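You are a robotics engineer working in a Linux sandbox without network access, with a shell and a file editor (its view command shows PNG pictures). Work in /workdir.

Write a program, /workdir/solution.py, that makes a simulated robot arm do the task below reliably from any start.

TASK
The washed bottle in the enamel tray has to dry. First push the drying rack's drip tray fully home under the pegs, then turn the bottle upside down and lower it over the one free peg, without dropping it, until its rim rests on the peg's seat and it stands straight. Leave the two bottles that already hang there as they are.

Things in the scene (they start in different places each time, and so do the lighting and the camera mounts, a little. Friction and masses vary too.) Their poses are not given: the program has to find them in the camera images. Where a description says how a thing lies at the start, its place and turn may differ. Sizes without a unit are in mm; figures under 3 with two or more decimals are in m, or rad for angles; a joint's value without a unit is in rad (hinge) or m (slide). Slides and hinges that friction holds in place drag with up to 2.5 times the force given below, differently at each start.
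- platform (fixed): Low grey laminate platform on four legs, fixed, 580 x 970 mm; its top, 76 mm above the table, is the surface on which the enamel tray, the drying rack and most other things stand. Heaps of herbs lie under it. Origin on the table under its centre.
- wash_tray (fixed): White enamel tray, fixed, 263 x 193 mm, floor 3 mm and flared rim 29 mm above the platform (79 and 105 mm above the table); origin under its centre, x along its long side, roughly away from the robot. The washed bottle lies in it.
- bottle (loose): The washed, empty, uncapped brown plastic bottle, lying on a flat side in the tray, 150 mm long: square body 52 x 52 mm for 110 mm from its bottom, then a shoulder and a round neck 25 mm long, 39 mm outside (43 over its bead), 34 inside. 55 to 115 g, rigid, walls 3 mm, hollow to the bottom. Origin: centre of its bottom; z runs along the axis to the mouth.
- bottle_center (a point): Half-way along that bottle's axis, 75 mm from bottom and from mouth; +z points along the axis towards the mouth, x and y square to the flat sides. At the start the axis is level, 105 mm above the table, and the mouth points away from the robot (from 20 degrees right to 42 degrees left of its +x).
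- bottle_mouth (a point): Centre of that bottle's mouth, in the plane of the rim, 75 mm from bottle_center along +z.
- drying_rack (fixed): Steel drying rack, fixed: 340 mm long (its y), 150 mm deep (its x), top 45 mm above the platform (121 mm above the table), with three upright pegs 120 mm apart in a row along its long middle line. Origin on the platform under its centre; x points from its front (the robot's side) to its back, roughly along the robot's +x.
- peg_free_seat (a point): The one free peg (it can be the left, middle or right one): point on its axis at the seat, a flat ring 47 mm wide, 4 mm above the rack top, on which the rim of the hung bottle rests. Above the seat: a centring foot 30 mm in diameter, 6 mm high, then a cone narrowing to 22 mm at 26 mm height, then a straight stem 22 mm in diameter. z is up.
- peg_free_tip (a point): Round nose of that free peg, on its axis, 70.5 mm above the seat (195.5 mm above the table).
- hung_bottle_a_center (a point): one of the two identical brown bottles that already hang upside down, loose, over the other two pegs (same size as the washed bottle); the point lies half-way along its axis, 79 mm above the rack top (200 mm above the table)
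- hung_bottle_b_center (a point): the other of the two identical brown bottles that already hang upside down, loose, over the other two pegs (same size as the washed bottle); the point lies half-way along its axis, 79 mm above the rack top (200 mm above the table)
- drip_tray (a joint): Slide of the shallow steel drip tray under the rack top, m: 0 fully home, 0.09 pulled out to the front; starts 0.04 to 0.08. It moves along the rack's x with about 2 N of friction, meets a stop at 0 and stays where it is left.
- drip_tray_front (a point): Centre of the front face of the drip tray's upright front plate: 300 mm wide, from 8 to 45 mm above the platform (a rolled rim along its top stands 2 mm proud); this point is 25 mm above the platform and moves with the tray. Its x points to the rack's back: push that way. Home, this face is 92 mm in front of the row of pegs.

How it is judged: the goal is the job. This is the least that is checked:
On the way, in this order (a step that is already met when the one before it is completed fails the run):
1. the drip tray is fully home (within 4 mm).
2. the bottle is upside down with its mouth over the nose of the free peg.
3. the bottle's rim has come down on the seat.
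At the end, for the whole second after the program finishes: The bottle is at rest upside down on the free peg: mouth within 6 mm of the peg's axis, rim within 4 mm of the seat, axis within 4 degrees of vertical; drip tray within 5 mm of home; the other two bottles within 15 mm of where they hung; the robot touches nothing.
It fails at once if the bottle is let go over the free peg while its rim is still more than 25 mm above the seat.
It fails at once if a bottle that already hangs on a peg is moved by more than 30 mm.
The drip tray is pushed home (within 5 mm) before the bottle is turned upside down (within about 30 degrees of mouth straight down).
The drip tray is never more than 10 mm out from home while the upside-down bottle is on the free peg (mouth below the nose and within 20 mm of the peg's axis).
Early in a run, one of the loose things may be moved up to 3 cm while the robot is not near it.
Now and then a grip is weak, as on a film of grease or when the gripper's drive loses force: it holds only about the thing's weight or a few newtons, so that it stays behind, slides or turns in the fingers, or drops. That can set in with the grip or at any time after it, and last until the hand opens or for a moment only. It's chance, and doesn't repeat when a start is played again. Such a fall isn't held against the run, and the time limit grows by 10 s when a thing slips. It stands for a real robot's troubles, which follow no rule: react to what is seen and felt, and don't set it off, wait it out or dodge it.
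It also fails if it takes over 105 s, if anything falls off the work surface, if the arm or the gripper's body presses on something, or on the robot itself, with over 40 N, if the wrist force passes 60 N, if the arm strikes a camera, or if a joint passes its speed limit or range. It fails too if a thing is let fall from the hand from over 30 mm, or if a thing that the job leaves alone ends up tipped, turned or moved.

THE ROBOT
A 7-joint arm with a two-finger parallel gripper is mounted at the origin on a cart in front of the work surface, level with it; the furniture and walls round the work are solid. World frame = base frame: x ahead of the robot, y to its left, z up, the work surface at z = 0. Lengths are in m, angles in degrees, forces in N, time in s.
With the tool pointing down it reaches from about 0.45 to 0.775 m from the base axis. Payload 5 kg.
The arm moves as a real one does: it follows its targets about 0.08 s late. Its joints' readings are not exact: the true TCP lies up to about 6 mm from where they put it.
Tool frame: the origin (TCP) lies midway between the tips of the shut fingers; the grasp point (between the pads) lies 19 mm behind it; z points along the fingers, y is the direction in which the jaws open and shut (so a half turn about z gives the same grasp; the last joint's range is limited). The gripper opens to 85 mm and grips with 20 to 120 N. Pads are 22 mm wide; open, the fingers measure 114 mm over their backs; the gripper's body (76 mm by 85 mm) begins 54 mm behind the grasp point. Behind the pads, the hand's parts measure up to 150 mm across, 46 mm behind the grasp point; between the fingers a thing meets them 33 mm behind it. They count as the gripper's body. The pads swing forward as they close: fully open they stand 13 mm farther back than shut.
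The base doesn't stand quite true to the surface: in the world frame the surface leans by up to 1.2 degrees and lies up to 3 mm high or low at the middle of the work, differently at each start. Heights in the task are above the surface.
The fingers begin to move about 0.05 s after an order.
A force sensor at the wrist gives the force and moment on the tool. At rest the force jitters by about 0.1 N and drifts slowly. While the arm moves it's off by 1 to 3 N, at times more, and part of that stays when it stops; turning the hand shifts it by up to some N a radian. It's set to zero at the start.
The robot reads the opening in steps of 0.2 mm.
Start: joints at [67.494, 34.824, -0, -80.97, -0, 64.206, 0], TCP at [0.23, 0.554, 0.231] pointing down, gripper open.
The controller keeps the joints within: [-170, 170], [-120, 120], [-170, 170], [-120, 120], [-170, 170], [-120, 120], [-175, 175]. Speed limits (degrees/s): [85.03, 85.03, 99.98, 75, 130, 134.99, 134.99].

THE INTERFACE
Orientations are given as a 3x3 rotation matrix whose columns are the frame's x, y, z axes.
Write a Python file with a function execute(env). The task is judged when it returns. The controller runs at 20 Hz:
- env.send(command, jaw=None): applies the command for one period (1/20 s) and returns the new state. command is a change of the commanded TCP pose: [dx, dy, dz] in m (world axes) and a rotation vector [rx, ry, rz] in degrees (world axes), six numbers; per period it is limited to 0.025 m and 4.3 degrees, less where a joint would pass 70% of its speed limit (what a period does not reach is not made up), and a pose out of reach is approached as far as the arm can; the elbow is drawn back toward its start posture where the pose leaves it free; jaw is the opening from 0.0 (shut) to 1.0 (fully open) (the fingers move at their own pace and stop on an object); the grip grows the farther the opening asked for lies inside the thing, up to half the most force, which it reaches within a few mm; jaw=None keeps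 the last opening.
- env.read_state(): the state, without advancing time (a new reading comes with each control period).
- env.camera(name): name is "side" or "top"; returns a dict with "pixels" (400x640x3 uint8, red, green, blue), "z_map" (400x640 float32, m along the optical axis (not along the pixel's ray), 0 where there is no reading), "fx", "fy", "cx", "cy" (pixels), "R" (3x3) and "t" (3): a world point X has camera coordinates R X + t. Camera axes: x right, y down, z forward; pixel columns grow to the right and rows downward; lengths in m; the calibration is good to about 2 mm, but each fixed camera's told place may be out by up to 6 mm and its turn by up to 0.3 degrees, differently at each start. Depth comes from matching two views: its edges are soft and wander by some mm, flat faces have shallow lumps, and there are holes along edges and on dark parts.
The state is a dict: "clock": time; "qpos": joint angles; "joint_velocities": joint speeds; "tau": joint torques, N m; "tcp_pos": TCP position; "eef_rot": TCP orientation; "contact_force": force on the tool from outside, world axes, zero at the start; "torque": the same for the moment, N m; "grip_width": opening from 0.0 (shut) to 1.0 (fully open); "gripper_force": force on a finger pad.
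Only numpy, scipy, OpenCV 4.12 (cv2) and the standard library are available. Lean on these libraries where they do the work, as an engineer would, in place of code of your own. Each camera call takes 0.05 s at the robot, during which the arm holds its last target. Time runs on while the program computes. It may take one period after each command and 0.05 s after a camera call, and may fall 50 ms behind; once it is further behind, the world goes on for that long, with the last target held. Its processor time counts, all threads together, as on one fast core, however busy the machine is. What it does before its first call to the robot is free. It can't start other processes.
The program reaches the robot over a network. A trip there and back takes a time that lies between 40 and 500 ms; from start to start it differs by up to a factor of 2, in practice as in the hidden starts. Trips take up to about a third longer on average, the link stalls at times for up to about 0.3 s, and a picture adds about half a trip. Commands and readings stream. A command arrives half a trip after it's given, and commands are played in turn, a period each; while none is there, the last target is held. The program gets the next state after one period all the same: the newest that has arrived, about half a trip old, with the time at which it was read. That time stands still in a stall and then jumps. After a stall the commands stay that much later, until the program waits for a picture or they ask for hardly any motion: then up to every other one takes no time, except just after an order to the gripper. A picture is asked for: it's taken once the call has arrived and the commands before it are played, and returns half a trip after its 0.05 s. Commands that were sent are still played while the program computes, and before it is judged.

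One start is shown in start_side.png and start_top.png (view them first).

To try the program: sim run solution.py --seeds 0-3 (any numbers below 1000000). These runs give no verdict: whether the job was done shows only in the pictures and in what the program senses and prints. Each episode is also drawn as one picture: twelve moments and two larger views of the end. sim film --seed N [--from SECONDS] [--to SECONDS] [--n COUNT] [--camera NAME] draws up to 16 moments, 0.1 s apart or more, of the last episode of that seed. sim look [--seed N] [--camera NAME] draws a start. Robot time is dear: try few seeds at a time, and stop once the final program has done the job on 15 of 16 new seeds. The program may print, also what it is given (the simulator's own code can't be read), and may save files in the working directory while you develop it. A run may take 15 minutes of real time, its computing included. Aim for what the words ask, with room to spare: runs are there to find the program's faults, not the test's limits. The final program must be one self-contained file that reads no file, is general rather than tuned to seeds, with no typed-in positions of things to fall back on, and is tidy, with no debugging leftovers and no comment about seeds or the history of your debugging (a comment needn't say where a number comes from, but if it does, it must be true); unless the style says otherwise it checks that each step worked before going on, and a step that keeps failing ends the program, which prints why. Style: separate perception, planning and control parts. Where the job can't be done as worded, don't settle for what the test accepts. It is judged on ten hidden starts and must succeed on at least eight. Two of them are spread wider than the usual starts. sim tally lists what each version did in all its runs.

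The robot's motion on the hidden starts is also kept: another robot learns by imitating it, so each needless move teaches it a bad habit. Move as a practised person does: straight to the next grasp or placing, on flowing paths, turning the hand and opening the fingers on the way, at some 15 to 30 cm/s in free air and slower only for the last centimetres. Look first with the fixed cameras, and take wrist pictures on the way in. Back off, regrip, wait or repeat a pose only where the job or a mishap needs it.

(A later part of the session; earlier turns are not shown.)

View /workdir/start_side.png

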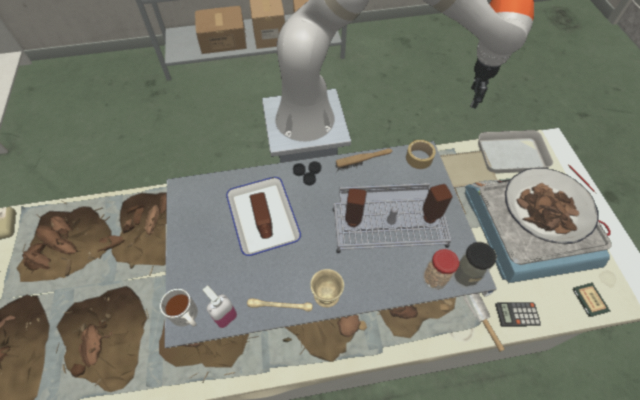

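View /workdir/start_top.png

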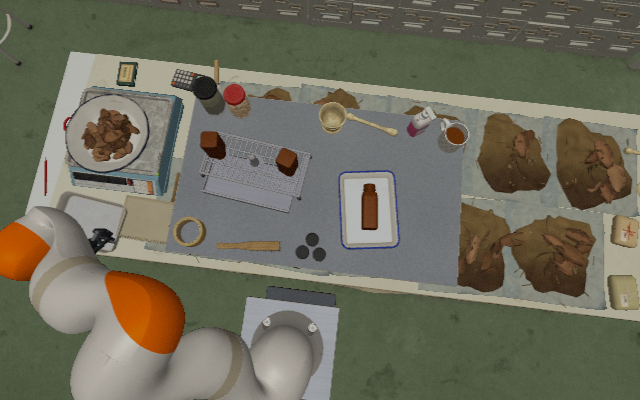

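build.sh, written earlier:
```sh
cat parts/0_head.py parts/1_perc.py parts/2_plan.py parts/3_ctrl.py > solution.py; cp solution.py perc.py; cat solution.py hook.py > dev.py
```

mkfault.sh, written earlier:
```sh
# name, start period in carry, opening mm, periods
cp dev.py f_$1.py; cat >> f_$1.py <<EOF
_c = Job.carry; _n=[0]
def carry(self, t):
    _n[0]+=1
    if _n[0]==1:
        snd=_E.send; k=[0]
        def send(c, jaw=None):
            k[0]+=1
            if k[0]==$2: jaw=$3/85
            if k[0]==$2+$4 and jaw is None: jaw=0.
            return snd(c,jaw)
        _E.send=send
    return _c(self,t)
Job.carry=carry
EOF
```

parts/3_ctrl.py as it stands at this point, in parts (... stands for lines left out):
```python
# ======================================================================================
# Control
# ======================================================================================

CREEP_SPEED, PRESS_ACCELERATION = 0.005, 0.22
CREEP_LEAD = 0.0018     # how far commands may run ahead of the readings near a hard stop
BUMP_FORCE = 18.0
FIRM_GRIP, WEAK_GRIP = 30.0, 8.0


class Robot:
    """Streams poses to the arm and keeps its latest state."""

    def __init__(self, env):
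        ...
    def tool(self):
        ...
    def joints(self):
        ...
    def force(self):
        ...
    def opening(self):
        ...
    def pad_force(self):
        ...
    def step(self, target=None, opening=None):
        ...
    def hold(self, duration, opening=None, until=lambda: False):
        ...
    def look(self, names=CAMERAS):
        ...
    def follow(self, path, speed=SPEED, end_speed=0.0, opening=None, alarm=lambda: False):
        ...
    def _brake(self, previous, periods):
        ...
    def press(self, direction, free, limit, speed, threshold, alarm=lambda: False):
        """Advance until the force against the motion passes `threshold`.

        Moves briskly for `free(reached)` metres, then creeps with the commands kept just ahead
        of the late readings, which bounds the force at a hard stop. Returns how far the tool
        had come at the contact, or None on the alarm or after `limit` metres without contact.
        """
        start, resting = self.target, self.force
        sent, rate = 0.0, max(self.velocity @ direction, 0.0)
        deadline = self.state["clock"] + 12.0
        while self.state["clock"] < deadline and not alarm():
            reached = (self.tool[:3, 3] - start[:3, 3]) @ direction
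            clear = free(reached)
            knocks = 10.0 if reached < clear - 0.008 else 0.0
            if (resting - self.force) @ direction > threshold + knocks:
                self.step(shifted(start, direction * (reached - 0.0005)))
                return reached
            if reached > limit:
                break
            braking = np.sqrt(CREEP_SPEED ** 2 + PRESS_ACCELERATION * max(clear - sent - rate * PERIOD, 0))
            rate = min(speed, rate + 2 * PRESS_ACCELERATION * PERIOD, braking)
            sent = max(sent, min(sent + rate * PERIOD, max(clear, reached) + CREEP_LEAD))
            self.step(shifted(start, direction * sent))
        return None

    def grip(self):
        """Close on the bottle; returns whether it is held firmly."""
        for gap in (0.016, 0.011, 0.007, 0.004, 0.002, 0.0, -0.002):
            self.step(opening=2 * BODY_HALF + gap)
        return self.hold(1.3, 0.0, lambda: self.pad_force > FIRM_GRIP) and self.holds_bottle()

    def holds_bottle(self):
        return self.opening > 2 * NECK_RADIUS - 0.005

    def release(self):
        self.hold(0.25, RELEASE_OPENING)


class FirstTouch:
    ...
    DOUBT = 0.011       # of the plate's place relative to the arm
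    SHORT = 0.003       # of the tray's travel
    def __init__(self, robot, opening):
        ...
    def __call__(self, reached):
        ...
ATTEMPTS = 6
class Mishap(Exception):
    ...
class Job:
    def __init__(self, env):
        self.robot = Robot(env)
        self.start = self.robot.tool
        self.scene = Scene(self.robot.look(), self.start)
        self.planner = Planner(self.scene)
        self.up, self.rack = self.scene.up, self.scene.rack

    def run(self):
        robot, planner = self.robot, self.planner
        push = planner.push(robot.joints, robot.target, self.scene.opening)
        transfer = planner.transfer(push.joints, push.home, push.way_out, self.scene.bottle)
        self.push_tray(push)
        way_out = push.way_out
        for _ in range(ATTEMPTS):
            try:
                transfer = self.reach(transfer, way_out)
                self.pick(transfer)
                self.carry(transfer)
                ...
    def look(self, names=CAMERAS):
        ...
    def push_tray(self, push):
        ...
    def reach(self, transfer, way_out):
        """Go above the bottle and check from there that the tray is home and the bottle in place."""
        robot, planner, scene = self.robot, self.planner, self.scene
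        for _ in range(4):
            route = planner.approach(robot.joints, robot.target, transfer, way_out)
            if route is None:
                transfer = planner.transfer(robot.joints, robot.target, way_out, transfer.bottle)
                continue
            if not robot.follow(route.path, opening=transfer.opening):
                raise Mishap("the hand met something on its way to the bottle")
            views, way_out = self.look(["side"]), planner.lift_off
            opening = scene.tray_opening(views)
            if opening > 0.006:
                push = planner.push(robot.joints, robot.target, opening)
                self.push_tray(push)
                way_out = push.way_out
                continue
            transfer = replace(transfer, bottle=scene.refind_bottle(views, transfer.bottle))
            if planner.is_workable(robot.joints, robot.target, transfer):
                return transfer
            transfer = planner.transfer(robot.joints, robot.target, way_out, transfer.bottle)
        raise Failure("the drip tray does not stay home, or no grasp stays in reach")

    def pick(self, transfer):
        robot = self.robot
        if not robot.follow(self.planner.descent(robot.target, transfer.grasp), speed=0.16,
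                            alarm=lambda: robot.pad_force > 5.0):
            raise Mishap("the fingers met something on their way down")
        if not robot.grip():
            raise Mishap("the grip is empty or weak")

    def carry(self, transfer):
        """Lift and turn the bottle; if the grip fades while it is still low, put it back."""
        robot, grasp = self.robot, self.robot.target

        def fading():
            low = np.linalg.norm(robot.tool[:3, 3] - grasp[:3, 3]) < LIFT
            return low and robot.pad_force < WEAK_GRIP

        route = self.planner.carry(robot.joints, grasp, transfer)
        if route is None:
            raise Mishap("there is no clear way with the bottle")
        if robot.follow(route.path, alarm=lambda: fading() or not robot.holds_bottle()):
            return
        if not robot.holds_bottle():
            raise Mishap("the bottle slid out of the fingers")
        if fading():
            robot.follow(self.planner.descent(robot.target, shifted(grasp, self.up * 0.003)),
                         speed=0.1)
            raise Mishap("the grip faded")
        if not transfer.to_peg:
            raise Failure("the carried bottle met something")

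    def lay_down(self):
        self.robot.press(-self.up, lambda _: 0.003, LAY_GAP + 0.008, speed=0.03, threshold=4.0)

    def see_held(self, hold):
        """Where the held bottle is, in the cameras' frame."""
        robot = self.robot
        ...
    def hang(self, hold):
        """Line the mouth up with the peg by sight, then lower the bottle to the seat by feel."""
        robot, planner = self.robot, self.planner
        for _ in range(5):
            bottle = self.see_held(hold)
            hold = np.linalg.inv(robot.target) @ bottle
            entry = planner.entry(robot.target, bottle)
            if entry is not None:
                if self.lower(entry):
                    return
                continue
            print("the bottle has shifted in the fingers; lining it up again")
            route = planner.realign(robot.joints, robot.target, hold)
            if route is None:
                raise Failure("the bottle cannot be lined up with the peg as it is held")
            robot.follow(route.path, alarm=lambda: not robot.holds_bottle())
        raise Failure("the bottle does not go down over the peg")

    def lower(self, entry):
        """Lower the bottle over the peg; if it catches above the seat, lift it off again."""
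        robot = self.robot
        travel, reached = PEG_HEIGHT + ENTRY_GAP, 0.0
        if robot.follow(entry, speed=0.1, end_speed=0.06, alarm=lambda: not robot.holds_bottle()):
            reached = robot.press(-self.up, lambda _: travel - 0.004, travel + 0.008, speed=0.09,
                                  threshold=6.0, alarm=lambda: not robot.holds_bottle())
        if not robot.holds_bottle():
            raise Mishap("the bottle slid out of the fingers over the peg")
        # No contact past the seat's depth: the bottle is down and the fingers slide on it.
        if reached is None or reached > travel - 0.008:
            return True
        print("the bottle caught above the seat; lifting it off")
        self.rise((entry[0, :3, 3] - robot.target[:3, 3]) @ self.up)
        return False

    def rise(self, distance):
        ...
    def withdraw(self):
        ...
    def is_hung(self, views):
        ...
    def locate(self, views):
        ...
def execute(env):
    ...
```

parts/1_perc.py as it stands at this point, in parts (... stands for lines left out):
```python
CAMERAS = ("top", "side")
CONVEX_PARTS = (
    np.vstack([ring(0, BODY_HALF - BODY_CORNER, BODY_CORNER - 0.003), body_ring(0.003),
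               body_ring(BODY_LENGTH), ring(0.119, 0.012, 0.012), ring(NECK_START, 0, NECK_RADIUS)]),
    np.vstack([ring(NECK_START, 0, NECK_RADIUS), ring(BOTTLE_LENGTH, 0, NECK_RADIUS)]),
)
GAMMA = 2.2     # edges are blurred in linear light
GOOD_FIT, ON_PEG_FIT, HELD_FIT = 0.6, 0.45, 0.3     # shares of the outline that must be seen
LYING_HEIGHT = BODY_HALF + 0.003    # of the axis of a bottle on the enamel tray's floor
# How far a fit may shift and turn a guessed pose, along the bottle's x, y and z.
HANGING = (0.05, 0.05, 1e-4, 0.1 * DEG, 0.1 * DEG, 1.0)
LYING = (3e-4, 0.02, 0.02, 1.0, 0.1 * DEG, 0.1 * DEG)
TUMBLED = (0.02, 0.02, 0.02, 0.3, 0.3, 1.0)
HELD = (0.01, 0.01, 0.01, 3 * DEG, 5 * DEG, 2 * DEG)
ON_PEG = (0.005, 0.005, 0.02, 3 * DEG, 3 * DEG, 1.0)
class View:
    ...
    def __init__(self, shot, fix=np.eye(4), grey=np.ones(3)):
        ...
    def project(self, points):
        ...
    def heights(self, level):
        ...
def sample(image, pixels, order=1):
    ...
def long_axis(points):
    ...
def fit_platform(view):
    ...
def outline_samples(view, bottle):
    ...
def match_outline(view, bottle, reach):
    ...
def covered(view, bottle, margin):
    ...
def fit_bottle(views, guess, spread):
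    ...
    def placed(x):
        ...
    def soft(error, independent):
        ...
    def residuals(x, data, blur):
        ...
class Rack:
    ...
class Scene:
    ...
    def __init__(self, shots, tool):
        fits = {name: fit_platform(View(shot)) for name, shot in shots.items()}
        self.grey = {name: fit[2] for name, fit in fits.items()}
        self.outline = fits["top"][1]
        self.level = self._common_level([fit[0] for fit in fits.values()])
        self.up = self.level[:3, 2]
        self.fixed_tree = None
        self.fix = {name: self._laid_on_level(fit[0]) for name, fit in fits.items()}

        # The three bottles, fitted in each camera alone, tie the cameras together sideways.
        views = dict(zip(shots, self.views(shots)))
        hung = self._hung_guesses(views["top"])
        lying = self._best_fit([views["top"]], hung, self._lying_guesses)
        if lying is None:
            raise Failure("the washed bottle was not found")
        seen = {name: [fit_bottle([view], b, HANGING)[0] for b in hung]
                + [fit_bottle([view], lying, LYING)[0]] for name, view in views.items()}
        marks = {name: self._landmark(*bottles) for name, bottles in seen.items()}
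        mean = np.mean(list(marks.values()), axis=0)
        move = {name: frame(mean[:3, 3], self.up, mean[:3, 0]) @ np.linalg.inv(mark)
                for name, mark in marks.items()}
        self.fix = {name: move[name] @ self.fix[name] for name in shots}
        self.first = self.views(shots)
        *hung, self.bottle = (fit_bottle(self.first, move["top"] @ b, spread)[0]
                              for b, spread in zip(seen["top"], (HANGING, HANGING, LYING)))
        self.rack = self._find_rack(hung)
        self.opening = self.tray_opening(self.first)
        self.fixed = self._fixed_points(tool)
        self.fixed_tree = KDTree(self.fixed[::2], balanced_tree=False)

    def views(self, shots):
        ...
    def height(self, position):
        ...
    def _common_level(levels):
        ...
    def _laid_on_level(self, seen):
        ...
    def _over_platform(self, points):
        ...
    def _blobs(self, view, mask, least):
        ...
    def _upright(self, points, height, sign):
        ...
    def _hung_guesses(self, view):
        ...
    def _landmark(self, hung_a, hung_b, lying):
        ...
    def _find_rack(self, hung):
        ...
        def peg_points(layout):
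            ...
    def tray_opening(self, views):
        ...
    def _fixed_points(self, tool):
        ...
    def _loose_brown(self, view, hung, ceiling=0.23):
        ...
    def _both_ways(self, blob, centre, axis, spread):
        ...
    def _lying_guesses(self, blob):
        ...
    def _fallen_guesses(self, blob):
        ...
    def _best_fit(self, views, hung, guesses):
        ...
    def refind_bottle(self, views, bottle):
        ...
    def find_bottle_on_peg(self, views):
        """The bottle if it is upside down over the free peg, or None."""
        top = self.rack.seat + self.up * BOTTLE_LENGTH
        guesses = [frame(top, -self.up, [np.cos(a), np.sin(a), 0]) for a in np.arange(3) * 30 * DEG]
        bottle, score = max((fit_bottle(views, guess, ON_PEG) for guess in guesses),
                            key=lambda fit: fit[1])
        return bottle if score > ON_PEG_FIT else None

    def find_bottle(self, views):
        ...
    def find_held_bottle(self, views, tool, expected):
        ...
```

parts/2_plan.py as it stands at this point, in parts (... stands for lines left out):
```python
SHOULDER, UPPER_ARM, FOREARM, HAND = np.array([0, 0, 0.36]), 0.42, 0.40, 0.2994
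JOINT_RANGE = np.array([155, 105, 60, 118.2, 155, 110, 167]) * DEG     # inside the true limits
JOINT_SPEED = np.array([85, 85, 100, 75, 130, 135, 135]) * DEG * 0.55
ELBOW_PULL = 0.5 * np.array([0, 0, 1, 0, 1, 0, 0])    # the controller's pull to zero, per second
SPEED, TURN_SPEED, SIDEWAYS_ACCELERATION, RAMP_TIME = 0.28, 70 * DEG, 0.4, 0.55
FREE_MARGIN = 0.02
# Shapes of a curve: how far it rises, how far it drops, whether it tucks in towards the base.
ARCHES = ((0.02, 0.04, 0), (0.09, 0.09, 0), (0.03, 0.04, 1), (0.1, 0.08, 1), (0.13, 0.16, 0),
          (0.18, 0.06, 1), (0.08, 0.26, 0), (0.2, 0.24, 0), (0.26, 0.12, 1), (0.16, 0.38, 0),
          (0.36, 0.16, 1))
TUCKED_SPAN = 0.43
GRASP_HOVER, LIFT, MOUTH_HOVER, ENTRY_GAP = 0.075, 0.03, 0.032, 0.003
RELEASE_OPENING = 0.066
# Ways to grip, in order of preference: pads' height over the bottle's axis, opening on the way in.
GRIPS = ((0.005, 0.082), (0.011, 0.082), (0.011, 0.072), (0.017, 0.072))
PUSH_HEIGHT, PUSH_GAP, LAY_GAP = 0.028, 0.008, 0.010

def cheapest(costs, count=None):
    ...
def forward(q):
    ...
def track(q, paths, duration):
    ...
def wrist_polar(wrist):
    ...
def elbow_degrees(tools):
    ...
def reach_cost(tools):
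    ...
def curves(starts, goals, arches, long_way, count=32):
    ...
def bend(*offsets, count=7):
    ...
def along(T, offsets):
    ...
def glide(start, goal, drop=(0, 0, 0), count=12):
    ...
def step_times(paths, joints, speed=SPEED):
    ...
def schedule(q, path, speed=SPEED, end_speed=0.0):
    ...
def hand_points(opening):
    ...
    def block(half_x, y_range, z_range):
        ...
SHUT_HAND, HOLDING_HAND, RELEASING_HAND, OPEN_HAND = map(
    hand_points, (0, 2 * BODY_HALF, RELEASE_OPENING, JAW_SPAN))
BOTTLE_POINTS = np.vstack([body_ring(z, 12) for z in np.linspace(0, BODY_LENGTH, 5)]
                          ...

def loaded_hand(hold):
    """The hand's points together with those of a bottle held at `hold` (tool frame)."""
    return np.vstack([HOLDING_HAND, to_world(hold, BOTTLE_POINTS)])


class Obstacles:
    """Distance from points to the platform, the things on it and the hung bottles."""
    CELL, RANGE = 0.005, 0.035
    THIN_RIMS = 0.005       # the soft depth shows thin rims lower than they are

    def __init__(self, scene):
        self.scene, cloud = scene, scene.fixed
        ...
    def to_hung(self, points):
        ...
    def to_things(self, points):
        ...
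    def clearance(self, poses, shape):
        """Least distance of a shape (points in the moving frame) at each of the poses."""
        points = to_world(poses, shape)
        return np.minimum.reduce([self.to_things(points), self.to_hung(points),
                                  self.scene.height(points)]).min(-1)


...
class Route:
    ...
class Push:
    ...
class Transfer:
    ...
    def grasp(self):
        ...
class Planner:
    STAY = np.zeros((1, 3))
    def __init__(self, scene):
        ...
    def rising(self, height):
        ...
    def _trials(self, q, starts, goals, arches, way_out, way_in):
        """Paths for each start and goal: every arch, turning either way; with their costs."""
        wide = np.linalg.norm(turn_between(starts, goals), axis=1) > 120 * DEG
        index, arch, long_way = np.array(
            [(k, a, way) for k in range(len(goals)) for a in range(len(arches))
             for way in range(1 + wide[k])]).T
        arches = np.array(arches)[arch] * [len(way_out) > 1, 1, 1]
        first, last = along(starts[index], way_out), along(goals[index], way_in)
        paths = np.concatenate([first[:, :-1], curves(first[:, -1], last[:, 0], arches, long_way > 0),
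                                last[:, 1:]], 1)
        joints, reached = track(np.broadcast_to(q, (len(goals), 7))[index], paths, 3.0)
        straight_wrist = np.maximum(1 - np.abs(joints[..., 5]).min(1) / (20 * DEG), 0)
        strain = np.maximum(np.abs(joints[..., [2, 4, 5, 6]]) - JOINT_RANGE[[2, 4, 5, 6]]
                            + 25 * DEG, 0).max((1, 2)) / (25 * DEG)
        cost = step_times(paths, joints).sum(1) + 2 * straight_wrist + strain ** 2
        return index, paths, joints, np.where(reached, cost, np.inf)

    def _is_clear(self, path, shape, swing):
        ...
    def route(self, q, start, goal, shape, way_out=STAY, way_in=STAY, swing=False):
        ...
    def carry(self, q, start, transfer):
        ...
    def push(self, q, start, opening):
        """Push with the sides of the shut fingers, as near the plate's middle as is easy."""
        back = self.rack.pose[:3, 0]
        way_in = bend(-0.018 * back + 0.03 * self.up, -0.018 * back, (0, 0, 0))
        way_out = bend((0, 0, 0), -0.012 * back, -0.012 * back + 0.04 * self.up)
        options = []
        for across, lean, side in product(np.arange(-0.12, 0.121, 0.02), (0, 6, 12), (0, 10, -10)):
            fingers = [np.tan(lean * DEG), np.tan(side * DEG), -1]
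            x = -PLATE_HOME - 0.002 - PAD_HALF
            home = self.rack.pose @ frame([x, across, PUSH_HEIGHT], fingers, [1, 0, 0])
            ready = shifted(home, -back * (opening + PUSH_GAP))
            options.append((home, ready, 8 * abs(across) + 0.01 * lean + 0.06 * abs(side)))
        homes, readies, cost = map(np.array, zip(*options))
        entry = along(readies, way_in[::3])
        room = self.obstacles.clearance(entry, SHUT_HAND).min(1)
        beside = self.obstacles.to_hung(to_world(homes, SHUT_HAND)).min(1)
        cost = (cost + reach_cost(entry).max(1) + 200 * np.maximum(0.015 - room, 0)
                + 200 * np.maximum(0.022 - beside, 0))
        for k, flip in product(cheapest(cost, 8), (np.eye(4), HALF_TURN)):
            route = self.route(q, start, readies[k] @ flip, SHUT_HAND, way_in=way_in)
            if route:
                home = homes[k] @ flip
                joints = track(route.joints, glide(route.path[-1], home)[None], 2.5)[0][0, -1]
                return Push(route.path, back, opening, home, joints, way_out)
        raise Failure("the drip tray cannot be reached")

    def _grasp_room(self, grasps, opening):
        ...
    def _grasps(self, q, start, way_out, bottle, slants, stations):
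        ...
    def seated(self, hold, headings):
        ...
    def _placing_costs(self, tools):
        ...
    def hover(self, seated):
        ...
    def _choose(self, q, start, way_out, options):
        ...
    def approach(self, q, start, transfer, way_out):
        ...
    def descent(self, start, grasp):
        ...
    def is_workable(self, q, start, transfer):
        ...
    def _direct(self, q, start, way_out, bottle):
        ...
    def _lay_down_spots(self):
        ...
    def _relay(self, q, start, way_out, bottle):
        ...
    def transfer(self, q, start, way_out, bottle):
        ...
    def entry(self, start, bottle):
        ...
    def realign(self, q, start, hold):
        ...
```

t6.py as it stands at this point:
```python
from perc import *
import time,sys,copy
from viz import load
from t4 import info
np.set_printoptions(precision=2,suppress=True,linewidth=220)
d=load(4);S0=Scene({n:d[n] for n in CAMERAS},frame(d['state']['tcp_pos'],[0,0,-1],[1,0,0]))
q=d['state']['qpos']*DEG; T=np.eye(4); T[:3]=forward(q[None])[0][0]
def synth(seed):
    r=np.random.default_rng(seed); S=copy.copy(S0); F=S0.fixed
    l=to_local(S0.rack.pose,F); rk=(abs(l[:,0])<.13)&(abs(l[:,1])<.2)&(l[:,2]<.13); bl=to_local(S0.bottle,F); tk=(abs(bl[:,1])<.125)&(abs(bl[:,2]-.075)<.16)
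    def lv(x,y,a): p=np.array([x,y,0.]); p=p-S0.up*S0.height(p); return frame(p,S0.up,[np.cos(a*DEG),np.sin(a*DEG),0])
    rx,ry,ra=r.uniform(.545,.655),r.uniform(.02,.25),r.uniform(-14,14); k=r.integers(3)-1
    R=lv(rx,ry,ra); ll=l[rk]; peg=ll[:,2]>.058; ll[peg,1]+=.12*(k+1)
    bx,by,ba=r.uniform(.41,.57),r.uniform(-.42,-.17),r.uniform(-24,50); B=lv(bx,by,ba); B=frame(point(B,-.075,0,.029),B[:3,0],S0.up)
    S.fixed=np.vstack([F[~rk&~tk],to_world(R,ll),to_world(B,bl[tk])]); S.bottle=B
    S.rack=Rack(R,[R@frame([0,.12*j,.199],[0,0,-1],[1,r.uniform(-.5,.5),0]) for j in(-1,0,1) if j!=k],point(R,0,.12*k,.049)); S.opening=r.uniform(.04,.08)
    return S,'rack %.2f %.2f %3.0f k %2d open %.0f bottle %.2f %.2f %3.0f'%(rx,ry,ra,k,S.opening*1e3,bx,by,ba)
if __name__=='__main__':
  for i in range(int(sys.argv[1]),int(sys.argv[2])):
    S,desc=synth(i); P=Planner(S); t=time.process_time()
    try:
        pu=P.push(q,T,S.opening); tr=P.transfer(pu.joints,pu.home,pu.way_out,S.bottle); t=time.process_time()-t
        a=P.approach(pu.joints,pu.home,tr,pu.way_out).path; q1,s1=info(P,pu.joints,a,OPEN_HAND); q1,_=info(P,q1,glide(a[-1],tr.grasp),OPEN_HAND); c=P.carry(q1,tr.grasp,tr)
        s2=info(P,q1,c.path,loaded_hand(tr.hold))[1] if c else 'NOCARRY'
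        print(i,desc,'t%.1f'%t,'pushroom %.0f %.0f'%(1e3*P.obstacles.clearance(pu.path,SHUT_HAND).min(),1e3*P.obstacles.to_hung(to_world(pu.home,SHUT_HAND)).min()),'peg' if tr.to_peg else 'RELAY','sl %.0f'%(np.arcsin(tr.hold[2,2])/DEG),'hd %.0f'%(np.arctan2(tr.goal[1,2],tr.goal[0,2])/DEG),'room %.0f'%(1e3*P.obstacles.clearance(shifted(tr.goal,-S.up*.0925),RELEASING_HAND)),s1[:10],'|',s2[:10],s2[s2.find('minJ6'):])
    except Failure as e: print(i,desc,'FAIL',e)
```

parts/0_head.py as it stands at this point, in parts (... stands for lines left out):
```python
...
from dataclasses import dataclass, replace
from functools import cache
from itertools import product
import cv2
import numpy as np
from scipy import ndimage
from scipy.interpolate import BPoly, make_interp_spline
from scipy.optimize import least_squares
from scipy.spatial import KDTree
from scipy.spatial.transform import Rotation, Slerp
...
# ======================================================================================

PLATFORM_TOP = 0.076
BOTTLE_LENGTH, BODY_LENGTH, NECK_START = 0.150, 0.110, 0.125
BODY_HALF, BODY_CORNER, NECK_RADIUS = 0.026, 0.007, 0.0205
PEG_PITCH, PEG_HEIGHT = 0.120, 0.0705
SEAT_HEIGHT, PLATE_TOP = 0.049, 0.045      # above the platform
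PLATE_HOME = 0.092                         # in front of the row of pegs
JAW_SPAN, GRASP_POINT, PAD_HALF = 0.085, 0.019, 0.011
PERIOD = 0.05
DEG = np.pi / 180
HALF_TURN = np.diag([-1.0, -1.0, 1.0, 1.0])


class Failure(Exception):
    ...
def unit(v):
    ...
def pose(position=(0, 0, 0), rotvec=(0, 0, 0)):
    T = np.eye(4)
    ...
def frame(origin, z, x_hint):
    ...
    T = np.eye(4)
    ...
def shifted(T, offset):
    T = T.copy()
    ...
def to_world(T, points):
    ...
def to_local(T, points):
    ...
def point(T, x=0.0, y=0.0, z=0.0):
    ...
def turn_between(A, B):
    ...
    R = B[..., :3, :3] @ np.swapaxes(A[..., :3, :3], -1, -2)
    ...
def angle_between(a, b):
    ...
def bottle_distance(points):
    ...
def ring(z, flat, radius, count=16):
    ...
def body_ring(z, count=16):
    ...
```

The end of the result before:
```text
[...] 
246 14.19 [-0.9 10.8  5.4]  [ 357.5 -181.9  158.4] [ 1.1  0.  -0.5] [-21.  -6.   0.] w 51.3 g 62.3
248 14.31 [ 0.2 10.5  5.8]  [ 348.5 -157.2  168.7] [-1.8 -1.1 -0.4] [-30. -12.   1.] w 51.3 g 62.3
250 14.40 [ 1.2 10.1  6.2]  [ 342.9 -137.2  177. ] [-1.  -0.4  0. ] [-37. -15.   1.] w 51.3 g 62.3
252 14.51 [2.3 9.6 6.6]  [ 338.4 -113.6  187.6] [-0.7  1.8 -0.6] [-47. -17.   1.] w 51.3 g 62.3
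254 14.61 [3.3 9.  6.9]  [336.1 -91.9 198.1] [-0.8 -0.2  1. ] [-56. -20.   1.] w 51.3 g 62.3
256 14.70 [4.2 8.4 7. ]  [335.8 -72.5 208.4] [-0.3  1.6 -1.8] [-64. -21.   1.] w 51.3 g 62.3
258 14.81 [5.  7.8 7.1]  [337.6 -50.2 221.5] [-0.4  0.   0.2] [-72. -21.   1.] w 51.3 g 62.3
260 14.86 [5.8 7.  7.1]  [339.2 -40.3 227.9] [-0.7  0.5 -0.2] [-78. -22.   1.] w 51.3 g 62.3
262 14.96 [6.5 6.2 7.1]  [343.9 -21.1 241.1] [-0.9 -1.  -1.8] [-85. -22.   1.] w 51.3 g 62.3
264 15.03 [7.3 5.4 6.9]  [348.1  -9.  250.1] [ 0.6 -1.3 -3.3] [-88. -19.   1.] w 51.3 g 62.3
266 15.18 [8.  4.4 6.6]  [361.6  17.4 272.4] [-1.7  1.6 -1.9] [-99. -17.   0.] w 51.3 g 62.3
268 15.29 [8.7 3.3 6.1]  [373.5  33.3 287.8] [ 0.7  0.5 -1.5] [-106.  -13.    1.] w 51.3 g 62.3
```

```bash
cd /workdir; python3 - <<'E'
def sub(s,a,b):
    assert a in s,a
    return s.replace(a,b)
s=open('parts/3_ctrl.py').read()
a=s.index("    def carry(self, transfer):"); b=s.index("    def lay_down(")
s=s[:a]+'''    def carry(self, transfer):
        """Lift and turn the bottle. If it only shifts in the fingers, `hang` sees to that."""
        robot = self.robot
        route = self.planner.carry(robot.joints, robot.target, transfer)
        if route is None:
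            raise Mishap("there is no clear way with the bottle")
        arrived = robot.follow(route.path, alarm=robot.is_empty)
        if robot.is_empty():
            raise Mishap("the bottle slid out of the fingers")
        if not arrived and not transfer.to_peg:
            raise Failure("the carried bottle met something")

'''+s[b:]
s=s.replace("alarm=lambda: not robot.holds_bottle()","alarm=robot.is_empty").replace("not robot.holds_bottle()","robot.is_empty()")
s=sub(s,"and self.holds_bottle()","and not self.is_empty()")
s=sub(s,'''    def holds_bottle(self):
        return self.opening > 2''','''    def is_empty(self):
        return self.opening < 2''')
s=sub(s,"FIRM_GRIP, WEAK_GRIP = 30.0, 8.0","FIRM_GRIP = 30.0")
s=sub(s,'''        deadline = self''','''        lead = CREEP_LEAD * (1 - 0.55 * (start[:3, 2] @ direction) ** 2)    # stiffest end-on
        deadline = self''')
s=sub(s,"max(clear, reached) + CREEP_LEAD)","max(clear, reached) + lead)")
s=sub(s,"threshold=6.0","threshold=5.0")
s=sub(s,'''            opening = scene.tray_opening(views)
            if opening > 0.006:
''','''            opening = 0.0 if self.tray_is_home else scene.tray_opening(views)
            self.tray_is_home = opening < 0.005
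            if not self.tray_is_home:
''')
s=sub(s,'''        self.scene = Scene(self.robot.look(), self.start)
''','''        self.scene = self.survey()
''')
s=sub(s,'''self.scene.up, self.scene.rack

''','''self.scene.up, self.scene.rack
        self.tray_is_home = False

    def survey(self):
        """The scene from both cameras; looks again if something moved between the pictures."""
        for _ in range(3):
            try:
                return Scene(self.robot.look(), self.start)
            except Failure as failure:
                reason = failure
        raise reason

''')
open('parts/3_ctrl.py','w').write(s)

s=open('parts/1_perc.py').read()
a=s.index("        seen = {name: [fit_bottle"); b=s.index("        mean = np.mean(list(marks")
s=s[:a]+'''        fits = {name: [fit_bottle([view], b, HANGING) for b in hung]
                + [fit_bottle([view], lying, LYING)] for name, view in views.items()}
        seen = {name: [bottle for bottle, _ in fits[name]] for name in shots}
        marks = {name: self._landmark(*bottles) for name, bottles in seen.items()}
        if (min(score for name in shots for _, score in fits[name]) < ON_PEG_FIT
                or angle_between(marks["top"][:3, 0], marks["side"][:3, 0]) > 1.5 * DEG):
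            raise Failure("the two cameras do not agree on the bottles")
'''+s[b:]
s=sub(s,'''        fits = {name: fit_platform(View(shot)) for name, shot in shots.items()}
        self.grey = {name: fit[2] for name, fit in fits.items()}
        self.outline = fits["top"][1]
        self.level = self._common_level([fit[0] for fit in fits.values()])
        self.up = self.level[:3, 2]
        self.fixed_tree = None
        self.fix = {name: self._laid_on_level(fit[0]) for name, fit in fits.items()}
''','''        levels, outlines, self.grey = {}, {}, {}
        for name, shot in shots.items():
            levels[name], outlines[name], self.grey[name] = fit_platform(View(shot))
        self.outline = outlines["top"]
        self.level = self._common_level(list(levels.values()))
        self.up = self.level[:3, 2]
        self.fixed_tree = None
        self.fix = {name: self._laid_on_level(level) for name, level in levels.items()}
''')
s=s.replace("ON_PEG_FIT","FAIR_FIT")
open('parts/1_perc.py','w').write(s)

s=open('parts/2_plan.py').read()
s=sub(s,'''        return np.minimum.reduce([self.to_things(points), self.to_hung(points),
''','''        to_base = np.hypot(points[..., 0], points[..., 1]) - BASE_RADIUS
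        return np.minimum.reduce([self.to_things(points), self.to_hung(points), to_base,
''')
s=sub(s,"TUCKED_SPAN = 0.43","TUCKED_SPAN, BASE_RADIUS = 0.43, 0.15")
s=sub(s,"Distance from points to the platform, the things on it and the hung bottles.","Distances to the platform, the things on it, the hung bottles and the robot's base.")
s=sub(s,'''        cost = step_times(paths, joints).sum(1) + 2 * straight_wrist + strain ** 2
''','''        radius = np.linalg.norm(paths[..., :2, 3], axis=-1)
        inward = np.maximum(radius[:, [0, -1]].min(1) - radius.min(1), 0)
        cost = step_times(paths, joints).sum(1) + 2 * straight_wrist + strain ** 2 + 8 * inward
''')
open('parts/2_plan.py','w').write(s)
s=open('t6.py').read()
s=s.replace("r.uniform(.545,.655),r.uniform(.02,.25),r.uniform(-14,14)","r.uniform(.53,.67),r.uniform(-.01,.26),r.uniform(-22,22)").replace("r.uniform(.41,.57),r.uniform(-.42,-.17),r.uniform(-24,50)","r.uniform(.39,.6),r.uniform(-.44,min(-.15,ry-.31)),r.uniform(-55,70)")
s=s.replace("        print(i,desc,'t%.1f'%t","""        if not tr.to_peg:
            up=shifted(tr.goal,S.up*.065); t2=P.transfer(c.joints,up,P.lift_off,shifted(tr.goal@tr.hold,-S.up*.007)); desc+=' THEN %d'%t2.to_peg
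        print(i,desc,'t%.1f'%t""").replace("1e3*P.obstacles.clearance(shifted(tr.goal,-S.up*.0925)","1e3*P.obstacles.clearance(shifted(tr.goal,-S.up*.1025)").replace("'|',s2[:10]","'rmin %.2f'%np.linalg.norm(c.path[:,:2,3],axis=1).min(),'|',s2[:10]")
open('t6.py','w').write(s)
E
sh build.sh; export OMP_NUM_THREADS=1 OPENBLAS_NUM_THREADS=1; for k in 0 1 2 3; do python3 t6.py $((k*60)) $((k*60+60)) > log/syn$k.txt 2>&1 & done; wait; cat log/syn?.txt | grep -E "RELAY|FAIL|Error|NOCARRY|ok 0|room -?[0-9] |pushroom [0-9]* 1?[0-9] |minJ6 1?[0-9] |rmin 0.3[0-4]"; cat log/syn?.txt | wc -l
```

```text
2 rack 0.57 0.07  14 k  0 open 66 bottle 0.52 -0.29 -32 THEN 1 t0.8 pushroom 25 26 RELAY sl -40 hd 123 room -79 T 2.4 ok 1 rmin 0.32 | T 4.2 ok 1 minJ6 60 vmax 0.54 zmax 0.29 cl 24
11 rack 0.55 0.12   4 k  1 open 65 bottle 0.42 -0.20 -46 THEN 1 t0.2 pushroom 22 81 RELAY sl -0 hd -174 room -73 T 3.1 ok 1 rmin 0.48 | T 2.3 ok 1 minJ6 40 vmax 0.51 zmax 0.17 cl 32
13 rack 0.65 0.22  14 k  1 open 79 bottle 0.41 -0.17  22 THEN 1 t0.2 pushroom 14 24 RELAY sl -0 hd -174 room -73 T 2.7 ok 1 rmin 0.45 | T 2.1 ok 1 minJ6 36 vmax 0.48 zmax 0.17 cl 28
21 rack 0.64 0.15   9 k  0 open 67 bottle 0.52 -0.16  -2 t0.2 pushroom 18 77 peg sl 10 hd -16 room 9 T 2.4 ok 1 rmin 0.50 | T 3.9 ok 1 minJ6 26 vmax 0.43 zmax 0.45 cl 35
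67 rack 0.59 0.02   1 k  0 open 76 bottle 0.52 -0.37 -16 t0.2 pushroom 20 33 peg sl 35 hd -61 room 8 T 4.4 ok 1 rmin 0.60 | T 4.0 ok 1 minJ6 11 vmax 0.56 zmax 0.42 cl 25
69 rack 0.61 0.13  16 k  0 open 67 bottle 0.49 -0.23  13 THEN 1 t0.2 pushroom 13 72 RELAY sl 0 hd -174 room -73 T 2.5 ok 1 rmin 0.55 | T 2.1 ok 1 minJ6 45 vmax 0.50 zmax 0.17 cl 28
85 rack 0.54 0.12  -2 k  0 open 61 bottle 0.57 -0.24 -26 THEN 1 t0.2 pushroom 25 27 RELAY sl -0 hd -174 room -73 T 3.1 ok 1 rmin 0.58 | T 2.5 ok 1 minJ6 48 vmax 0.50 zmax 0.17 cl 27
92 rack 0.61 0.01  -7 k  0 open 42 bottle 0.40 -0.32 -51 t0.1 pushroom 28 74 peg sl -0 hd -36 room 6 T 2.5 ok 1 rmin 0.46 | T 4.2 ok 1 minJ6 37 vmax 0.44 zmax 0.45 cl 35
107 rack 0.62 0.12   0 k -1 open 73 bottle 0.49 -0.42  -3 t0.3 pushroom 12 37 peg sl 30 hd 84 room 35 T 3.8 ok 1 rmin 0.53 | T 3.4 ok 1 minJ6 19 vmax 0.52 zmax 0.36 cl 34
113 rack 0.54 0.03 -16 k  0 open 68 bottle 0.49 -0.28   7 THEN 0 t0.5 pushroom 27 23 RELAY sl -0 hd -174 room -73 T 3.6 ok 1 rmin 0.55 | T 4.0 ok 1 minJ6 45 vmax 0.27 zmax 0.31 cl 22
142 rack 0.53 0.02   7 k  0 open 58 bottle 0.55 -0.30 -27 FAIL the drip tray cannot be reached
162 rack 0.54 0.05   6 k  1 open 64 bottle 0.39 -0.33 -25 FAIL the drip tray cannot be reached
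163 rack 0.64 -0.00   3 k  0 open 75 bottle 0.44 -0.38  -9 t0.2 pushroom 28 72 peg sl 20 hd 28 room 9 T 2.8 ok 1 rmin 0.48 | T 3.6 ok 1 minJ6 21 vmax 0.43 zmax 0.37 cl 21
168 rack 0.57 0.00  14 k  0 open 57 bottle 0.52 -0.39 -43 t0.2 pushroom 28 30 peg sl 35 hd 73 room 7 T 2.3 ok 1 rmin 0.53 | T 3.5 ok 1 minJ6 1 vmax 0.49 zmax 0.46 cl 35
170 rack 0.64 0.25  16 k -1 open 67 bottle 0.43 -0.16 -51 THEN 1 t0.2 pushroom 17 24 RELAY sl -0 hd -174 room -73 T 2.8 ok 1 rmin 0.47 | T 2.1 ok 1 minJ6 39 vmax 0.48 zmax 0.17 cl 33
171 rack 0.54 0.19   2 k  0 open 64 bottle 0.56 -0.28  -6 t0.3 pushroom 28 37 peg sl -0 hd -28 room 7 T 3.9 ok 1 rmin 0.58 | T 3.8 ok 1 minJ6 48 vmax 0.45 zmax 0.42 cl 19
184 rack 0.53 0.15  17 k  0 open 68 bottle 0.56 -0.37  -6 FAIL the drip tray cannot be reached
188 rack 0.54 0.18  15 k  1 open 64 bottle 0.54 -0.31  30 t0.3 pushroom 8 69 peg sl 0 hd -48 room 35 T 3.6 ok 1 rmin 0.60 | T 4.2 ok 1 minJ6 50 vmax 0.48 zmax 0.43 cl 34
189 rack 0.60 0.03  -2 k  0 open 56 bottle 0.42 -0.44 -31 THEN 1 t0.2 pushroom 16 62 RELAY sl -0 hd -174 room -73 T 3.1 ok 1 rmin 0.56 | T 2.6 ok 1 minJ6 46 vmax 0.36 zmax 0.17 cl 26
193 rack 0.60 0.06   9 k  0 open 71 bottle 0.40 -0.34   5 THEN 1 t0.2 pushroom 28 29 RELAY sl -0 hd -174 room -73 T 2.3 ok 1 rmin 0.54 | T 2.2 ok 1 minJ6 44 vmax 0.40 zmax 0.17 cl 33
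195 rack 0.53 0.01  12 k  0 open 66 bottle 0.52 -0.42 -34 t0.2 pushroom 25 32 peg sl 40 hd 73 room 14 T 2.4 ok 1 rmin 0.52 | T 3.7 ok 1 minJ6 1 vmax 0.52 zmax 0.46 cl 35
219 rack 0.63 0.07  14 k  0 open 50 bottle 0.44 -0.28 -50 t0.1 pushroom 28 75 peg sl -0 hd 44 room 8 T 2.4 ok 1 rmin 0.44 | T 3.3 ok 1 minJ6 38 vmax 0.44 zmax 0.37 cl 35
230 rack 0.53 0.13  18 k -1 open 76 bottle 0.47 -0.20  69 FAIL the drip tray cannot be reached
239 rack 0.53 0.06   9 k  0 open 65 bottle 0.58 -0.39 -11 FAIL the drip tray cannot be reached
240
```

```bash
cd /workdir; python3 - <<'E'
def sub(s,a,b):
    assert a in s,a
    return s.replace(a,b)
s=open('parts/2_plan.py').read()
a=s.index("        options = []\n        for across"); b=s.index("        for k, flip in product(cheapest")
s=s[:a]+'''        across, lean, side = np.array(list(product(
            np.arange(-0.12, 0.121, 0.02), (0, 6, 12, -6, -12), (0, 10, -10, 20, -20, 30, -30)))).T
        overhang = (PLATE_TOP - PUSH_HEIGHT) * np.tan(np.maximum(-lean, 0) * DEG)
        homes = np.tile(np.eye(4), (len(across), 1, 1))
        homes[:, :3, :3] = Rotation.from_euler(
            "XY", np.column_stack([180 + side, lean]), degrees=True).as_matrix()
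        homes[:, :3, 3] = np.column_stack([-PLATE_HOME - PLATE_RIM - PAD_HALF - overhang, across,
                                           np.full(len(across), PUSH_HEIGHT)])
        homes = self.rack.pose @ homes
        readies = shifted(homes, -back * (opening + PUSH_GAP))
        entries = along(readies, way_in[::3])
        ease = (8 * np.abs(across) + 0.01 * lean + 0.08 * np.maximum(-lean, 0) + 0.06 * np.abs(side)
                + reach_cost(entries).max(1))
        easy, cost = cheapest(ease, 100), np.full(len(ease), np.inf)
        room = self.obstacles.clearance(entries[easy], SHUT_HAND).min(1)
        beside = self.obstacles.to_hung(to_world(homes[easy], SHUT_HAND)).min(1)
        cost[easy] = np.where(np.minimum(room, beside - 0.004) > 0.002, ease[easy], np.inf) + 200 * (
            np.maximum(0.015 - room, 0) + np.maximum(0.022 - beside, 0))
'''+s[b:]
s=sub(s,'''        straight_wrist = np.maximum(1 - np.abs(joints[..., 5]).min(1) / (20 * DEG), 0)
''','''        wrist_bend = np.abs(joints[..., 5])
        reached &= wrist_bend.min(1) > np.minimum(7 * DEG, wrist_bend[:, 0] - 7 * DEG)
        straight_wrist = np.maximum(1 - wrist_bend.min(1) / (20 * DEG), 0)
''')
open('parts/2_plan.py','w').write(s)
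s=open('parts/0_head.py').read()
s=sub(s,"PLATE_HOME = 0.092                         # in front of the row of pegs","PLATE_HOME, PLATE_RIM = 0.092, 0.002       # in front of the row of pegs; proud of the plate")
open('parts/0_head.py','w').write(s)
E
sh build.sh; export OMP_NUM_THREADS=1 OPENBLAS_NUM_THREADS=1; python3 t4.py | grep pushat;  for k in 0 1 2 3; do python3 t6.py $((k*60)) $((k*60+60)) > log/syn$k.txt 2>&1 & done; wait; cat log/syn?.txt | grep -E "RELAY|FAIL|Error|NOCARRY|ok 0|room -?[0-9] |pushroom [0-9]* 1?[0-9] |minJ6 1?[0-9] |rmin 0.3[0-4]"; cat log/syn?.txt | wc -l
```

```text
0 t 0.38 0.06 0.05 0.23 seat [533.  53. 127.] open 56.8 h 28.3 pushat [[-105.   60.   28.]] [ -0.   1. -57.] peg slant 50 head -64 room 28 groom 12
1 t 0.33 0.06 0.05 0.13 seat [604. 209. 123.] open 61.9 h 29.1 pushat [[-105.  -40.   28.]] [ -1.   0. -57.] peg slant 15 head -12 room 17 groom 17
2 t 0.33 0.06 0.05 0.28 seat [609. 239. 130.] open 49.9 h 28.7 pushat [[-105.   20.   28.]] [  0.   1. -57.] peg slant -0 head -16 room 25 groom 19
3 t 0.36 0.05 0.05 0.28 seat [617. 211. 125.] open 47.1 h 29.0 pushat [[-105.   20.   28.]] [  1.   0. -57.] peg slant -0 head -36 room 35 groom 19
4 t 0.31 0.04 0.04 0.18 seat [588.  19. 124.] open 66.5 h 29.0 pushat [[-105.    0.   28.]] [ -1.  -0. -57.] peg slant 25 head 84 room 35 groom 15
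5 t 0.35 0.06 0.07 0.25 seat [623. 255. 130.] open 41.0 h 28.9 pushat [[-105.    0.   28.]] [ -0.   1. -57.] peg slant 0 head -56 room 35 groom 19
6 t 0.33 0.04 0.04 0.30 seat [591. 158. 126.] open 64.4 h 28.9 pushat [[-107.  100.   28.]] [ -7.   0. -57.] peg slant 5 head -64 room 35 groom 18
7 t 0.31 0.04 0.04 0.13 seat [572.  28. 126.] open 61.7 h 29.1 pushat [[-105.    0.   28.]] [ -1.  -9. -56.] peg slant 10 head 68 room 35 groom 17
8 t 0.32 0.04 0.04 0.12 seat [660.  51. 125.] open 66.2 h 28.9 pushat [[-105.    0.   28.]] [ -0.  -0. -57.] peg slant 15 head 84 room 35 groom 16
9 t 0.32 0.04 0.04 0.19 seat [574. 300. 122.] open 58.3 h 28.9 pushat [[-105.   20.   28.]] [ -1.  -0. -57.] peg slant -0 head -40 room 35 groom 19
10 t 0.31 0.04 0.04 0.14 seat [580. 149. 128.] open 50.2 h 29.1 pushat [[-105.   40.   28.]] [ -1.   1. -57.] peg slant 15 head -28 room 20 groom 17
11 t 0.31 0.04 0.04 0.14 seat [558. 239. 122.] open 45.1 h 28.9 pushat [[-105.    0.   28.]] [  6.  -1. -57.] peg slant 5 head -24 room 22 groom 18
2 rack 0.57 0.07  14 k  0 open 66 bottle 0.52 -0.29 -32 THEN 1 t0.7 pushroom 21 25 RELAY sl -40 hd 123 room -79 T 2.7 ok 1 rmin 0.32 | T 4.2 ok 1 minJ6 60 vmax 0.54 zmax 0.29 cl 24
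11 rack 0.55 0.12   4 k  1 open 65 bottle 0.42 -0.20 -46 THEN 1 t0.2 pushroom 22 63 RELAY sl -0 hd -174 room -73 T 3.6 ok 1 rmin 0.48 | T 2.3 ok 1 minJ6 39 vmax 0.51 zmax 0.17 cl 32
13 rack 0.65 0.22  14 k  1 open 79 bottle 0.41 -0.17  22 THEN 1 t0.2 pushroom 14 24 RELAY sl -0 hd -174 room -73 T 2.7 ok 1 rmin 0.45 | T 2.1 ok 1 minJ6 36 vmax 0.48 zmax 0.17 cl 28
21 rack 0.64 0.15   9 k  0 open 67 bottle 0.52 -0.16  -2 t0.2 pushroom 18 77 peg sl 10 hd -16 room 9 T 2.4 ok 1 rmin 0.50 | T 3.9 ok 1 minJ6 26 vmax 0.43 zmax 0.45 cl 35
67 rack 0.59 0.02   1 k  0 open 76 bottle 0.52 -0.37 -16 t0.2 pushroom 14 38 peg sl 35 hd -61 room 8 T 4.3 ok 1 rmin 0.60 | T 4.0 ok 1 minJ6 0 vmax 0.54 zmax 0.42 cl 25
69 rack 0.61 0.13  16 k  0 open 67 bottle 0.49 -0.23  13 THEN 1 t0.2 pushroom 13 72 RELAY sl 0 hd -174 room -73 T 2.5 ok 1 rmin 0.55 | T 2.1 ok 1 minJ6 45 vmax 0.50 zmax 0.17 cl 28
85 rack 0.54 0.12  -2 k  0 open 61 bottle 0.57 -0.24 -26 THEN 1 t0.2 pushroom 25 27 RELAY sl -0 hd -174 room -73 T 3.1 ok 1 rmin 0.58 | T 2.5 ok 1 minJ6 48 vmax 0.50 zmax 0.17 cl 27
92 rack 0.61 0.01  -7 k  0 open 42 bottle 0.40 -0.32 -51 t0.1 pushroom 28 74 peg sl -0 hd -36 room 6 T 2.5 ok 1 rmin 0.46 | T 4.2 ok 1 minJ6 37 vmax 0.44 zmax 0.45 cl 35
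107 rack 0.62 0.12   0 k -1 open 73 bottle 0.49 -0.42  -3 t0.3 pushroom 12 37 peg sl 30 hd 84 room 35 T 3.8 ok 1 rmin 0.53 | T 3.4 ok 1 minJ6 19 vmax 0.52 zmax 0.36 cl 34
113 rack 0.54 0.03 -16 k  0 open 68 bottle 0.49 -0.28   7 THEN 0 t0.5 pushroom 27 23 RELAY sl -0 hd -174 room -73 T 3.6 ok 1 rmin 0.55 | T 4.0 ok 1 minJ6 45 vmax 0.27 zmax 0.31 cl 22
142 rack 0.53 0.02   7 k  0 open 58 bottle 0.55 -0.30 -27 FAIL the bottle lies where it cannot be gripped and carried
163 rack 0.64 -0.00   3 k  0 open 75 bottle 0.44 -0.38  -9 t0.2 pushroom 28 72 peg sl 20 hd 28 room 9 T 2.8 ok 1 rmin 0.48 | T 3.6 ok 1 minJ6 21 vmax 0.43 zmax 0.37 cl 21
168 rack 0.57 0.00  14 k  0 open 57 bottle 0.52 -0.39 -43 THEN 0 t1.0 pushroom 26 54 RELAY sl -0 hd -174 room -73 T 2.6 ok 1 rmin 0.61 | T 4.5 ok 1 minJ6 51 vmax 0.32 zmax 0.36 cl 23
170 rack 0.64 0.25  16 k -1 open 67 bottle 0.43 -0.16 -51 THEN 1 t0.2 pushroom 17 24 RELAY sl -0 hd -174 room -73 T 2.8 ok 1 rmin 0.47 | T 2.1 ok 1 minJ6 39 vmax 0.48 zmax 0.17 cl 33
171 rack 0.54 0.19   2 k  0 open 64 bottle 0.56 -0.28  -6 t0.2 pushroom 28 37 peg sl -0 hd -28 room 7 T 3.9 ok 1 rmin 0.58 | T 3.8 ok 1 minJ6 48 vmax 0.45 zmax 0.42 cl 19
189 rack 0.60 0.03  -2 k  0 open 56 bottle 0.42 -0.44 -31 THEN 1 t0.2 pushroom 16 63 RELAY sl -0 hd -174 room -73 T 3.0 ok 1 rmin 0.56 | T 2.6 ok 1 minJ6 46 vmax 0.36 zmax 0.17 cl 26
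193 rack 0.60 0.06   9 k  0 open 71 bottle 0.40 -0.34   5 THEN 1 t0.3 pushroom 17 50 RELAY sl -0 hd -174 room -73 T 2.6 ok 1 rmin 0.54 | T 2.2 ok 1 minJ6 44 vmax 0.40 zmax 0.17 cl 33
195 rack 0.53 0.01  12 k  0 open 66 bottle 0.52 -0.42 -34 t0.2 pushroom 25 32 peg sl 40 hd -101 room 11 T 4.5 ok 1 rmin 0.54 | T 4.3 ok 1 minJ6 12 vmax 0.64 zmax 0.47 cl 35
219 rack 0.63 0.07  14 k  0 open 50 bottle 0.44 -0.28 -50 t0.1 pushroom 28 75 peg sl -0 hd 44 room 8 T 2.4 ok 1 rmin 0.44 | T 3.3 ok 1 minJ6 38 vmax 0.44 zmax 0.37 cl 35
240
```

```bash
cd /workdir; python3 - <<'E'
s=open('parts/2_plan.py').read()
a='''        wrist_bend = np.abs(joints[..., 5])
        reached &= wrist_bend.min(1) > np.minimum(7 * DEG, wrist_bend[:, 0] - 7 * DEG)
'''
assert a in s
s=s.replace(a,'''        wrist_bend = joints[..., 5] * np.sign(joints[:, :1, 5])
        reached &= (wrist_bend.min(1) > 7 * DEG) | (wrist_bend[:, 0] < 10 * DEG)
''')
open('parts/2_plan.py','w').write(s)
E
sh build.sh; sh mkfault.sh swing 22 52.6 3; sh mkfault.sh stay 2 58 10
cat >> f_stay.py <<'E'
_s=Job.survey
def _sv(self):
    S=_s(self); S.bottle=S.bottle@pose([0,.018,-.02],[.12,0,0]); return S
Job.survey=_sv
E
sim run dev.py --seeds 14; sim run f_swing.py --seeds 15; sim run f_stay.py --seeds 16
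```

```text
seed 14: ran (39.31 s, 1.24 s of it while the program computed)
  peaks (forces smoothed over 0.04 s; joint_speed as a share of its limit): {'wrist_N': 23.14, 'joint_speed': 0.52}
  printed:
         1.1 tray_opening [0:0] Fmax 0 78.7
         1.4 transfer [0:0] Fmax 0 peg 0 slant -0 head -46
         9.1 press [68:154] Fmax 13 reached 89.3 free 83.0 F [-10.   -1.4   7.9] touch 7.3 open 78.7
        12.5 tray_opening [210:210] Fmax 0 -1.7
        12.6 reach [154:210] Fmax 21 moved [0. 0. 0.]
        14.3 pick [210:245] Fmax 7 w 51.3 pad 61
        16.7 carry [245:293] Fmax 9 w 51.3 pad 62 q [-17.6  46.4 -14.9 -72.7  12.   61.8  80.6]
        21.3 press [293:385] Fmax 6 reached 8.5 free 3.0 F [-1.6 -0.5  5.7] 
        22.5 withdraw [385:409] Fmax 10 
        23.8 find_bottle_on_peg [409:409] Fmax 0 False
        23.9 locate [409:409] Fmax 0 mouth-seat [-100.6 -389.3  -20.1] tilt 90.0
        24.1 transfer [409:409] Fmax 0 peg 1 slant 35 head 64
        26.1 reach [409:439] Fmax 3 moved [0. 0. 0.]
        27.9 pick [439:475] Fmax 2 w 51.1 pad 54
        31.4 carry [475:544] Fmax 6 w 50.8 pad 62 q [ -24.    19.4    7.7 -103.9   56.4   61.6   68.1]
        32.6 see_held [544:544] Fmax 0 mouth-seat [ -0.4   0.3 101.1] tilt 0.9
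        35.4 press [555:601] Fmax 14 reached 70.6 free 69.5 F [ 1.3  4.4 13.6] 
        36.6 withdraw [601:625] Fmax 23 
        37.8 find_bottle_on_peg [625:625] Fmax 0 mouth-seat [-2.4 -1.5 -0.1] tilt 0.8
    the drip tray is home and the bottle hangs on the free peg
    log 50980 min pad while held 0.0
seed 14 drawn, picture: /workdir/pics/film_29_14.png
1 run
seed 15: ran (29.46 s, 0.92 s of it while the program computed)
  peaks (forces smoothed over 0.04 s; joint_speed as a share of its limit): {'wrist_N': 25.58, 'joint_speed': 0.51}
  printed:
         1.1 tray_opening [0:0] Fmax 0 49.3
         1.4 transfer [0:0] Fmax 0 peg 1 slant 25 head 84
         8.3 press [50:138] Fmax 13 reached 57.9 free 51.6 F [-9.7  2.9  7.9] touch 5.3 open 49.3
        12.9 tray_opening [214:214] Fmax 0 -1.1
        13.0 reach [138:214] Fmax 22 moved [0. 0. 0.]
        14.8 pick [214:250] Fmax 11 w 51.3 pad 60
        18.2 carry [250:319] Fmax 12 w 50.8 pad 62 q [-29.6  36.1  13.6 -86.8  55.3  83.6  56.6]
        19.3 see_held [319:319] Fmax 0 mouth-seat [-8.6 47.1 98. ] tilt 17.1
    the bottle has shifted in the fingers; lining it up again
        21.5 see_held [340:340] Fmax 0 mouth-seat [ -0.4   1.  102.5] tilt 0.2
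        25.6 press [351:422] Fmax 5 reached 73.3 free 69.5 F [-0.5 -1.6  5. ] 
        26.7 withdraw [422:444] Fmax 26 
        28.0 find_bottle_on_peg [444:444] Fmax 0 mouth-seat [-1.5 -0.3  0.5] tilt 0.3
    the drip tray is home and the bottle hangs on the free peg
    log 25340 min pad while held 0.22511482704430819
seed 15 drawn, picture: /workdir/pics/film_30_15.png
1 run
seed 16: ran (35.4 s, 1.32 s of it while the program computed)
  peaks (forces smoothed over 0.04 s; joint_speed as a share of its limit): {'wrist_N': 24.01, 'joint_speed': 0.48}
  printed:
         1.1 tray_opening [0:0] Fmax 0 44.7
         1.5 transfer [0:0] Fmax 0 peg 1 slant 50 head -5
         7.1 press [52:112] Fmax 16 reached 55.3 free 52.0 F [-12.9   3.    8.4] touch 10.3 open 44.7
        12.0 tray_opening [197:197] Fmax 0 -2.4
        12.0 reach [112:197] Fmax 24 moved [16.4 19.9 -0.2]
        13.8 pick [197:233] Fmax 8 w 51.5 pad 60
       carry raised Mishap('the bottle slid out of the fingers') 233 260
    the bottle slid out of the fingers; looking again
        16.4 withdraw [260:284] Fmax 4 
        17.6 find_bottle_on_peg [284:284] Fmax 0 False
        17.7 locate [284:284] Fmax 0 mouth-seat [ -43.5 -514.7  -20. ] tilt 90.0
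        17.9 transfer [284:284] Fmax 0 peg 1 slant 50 head -9
        20.3 reach [284:317] Fmax 4 moved [0. 0. 0.]
        22.0 pick [317:353] Fmax 9 w 51.3 pad 60
        26.0 carry [353:431] Fmax 9 w 51.3 pad 62 q [   6.    13.9    7.9 -103.7  -33.4   28.7   47.4]
        27.1 see_held [431:431] Fmax 0 mouth-seat [ -8.9 -17.3  88.3] tilt 3.7
        31.7 press [440:523] Fmax 9 reached 75.4 free 69.5 F [-1.2 -0.1  8.9] 
        32.7 withdraw [523:545] Fmax 17 
        34.0 find_bottle_on_peg [545:545] Fmax 0 mouth-seat [ 0.2 -1.5  0.4] tilt 0.1
    the drip tray is home and the bottle hangs on the free peg
    log 33226 min pad while held 0.0
seed 16 drawn, picture: /workdir/pics/film_31_16.png
1 run
```

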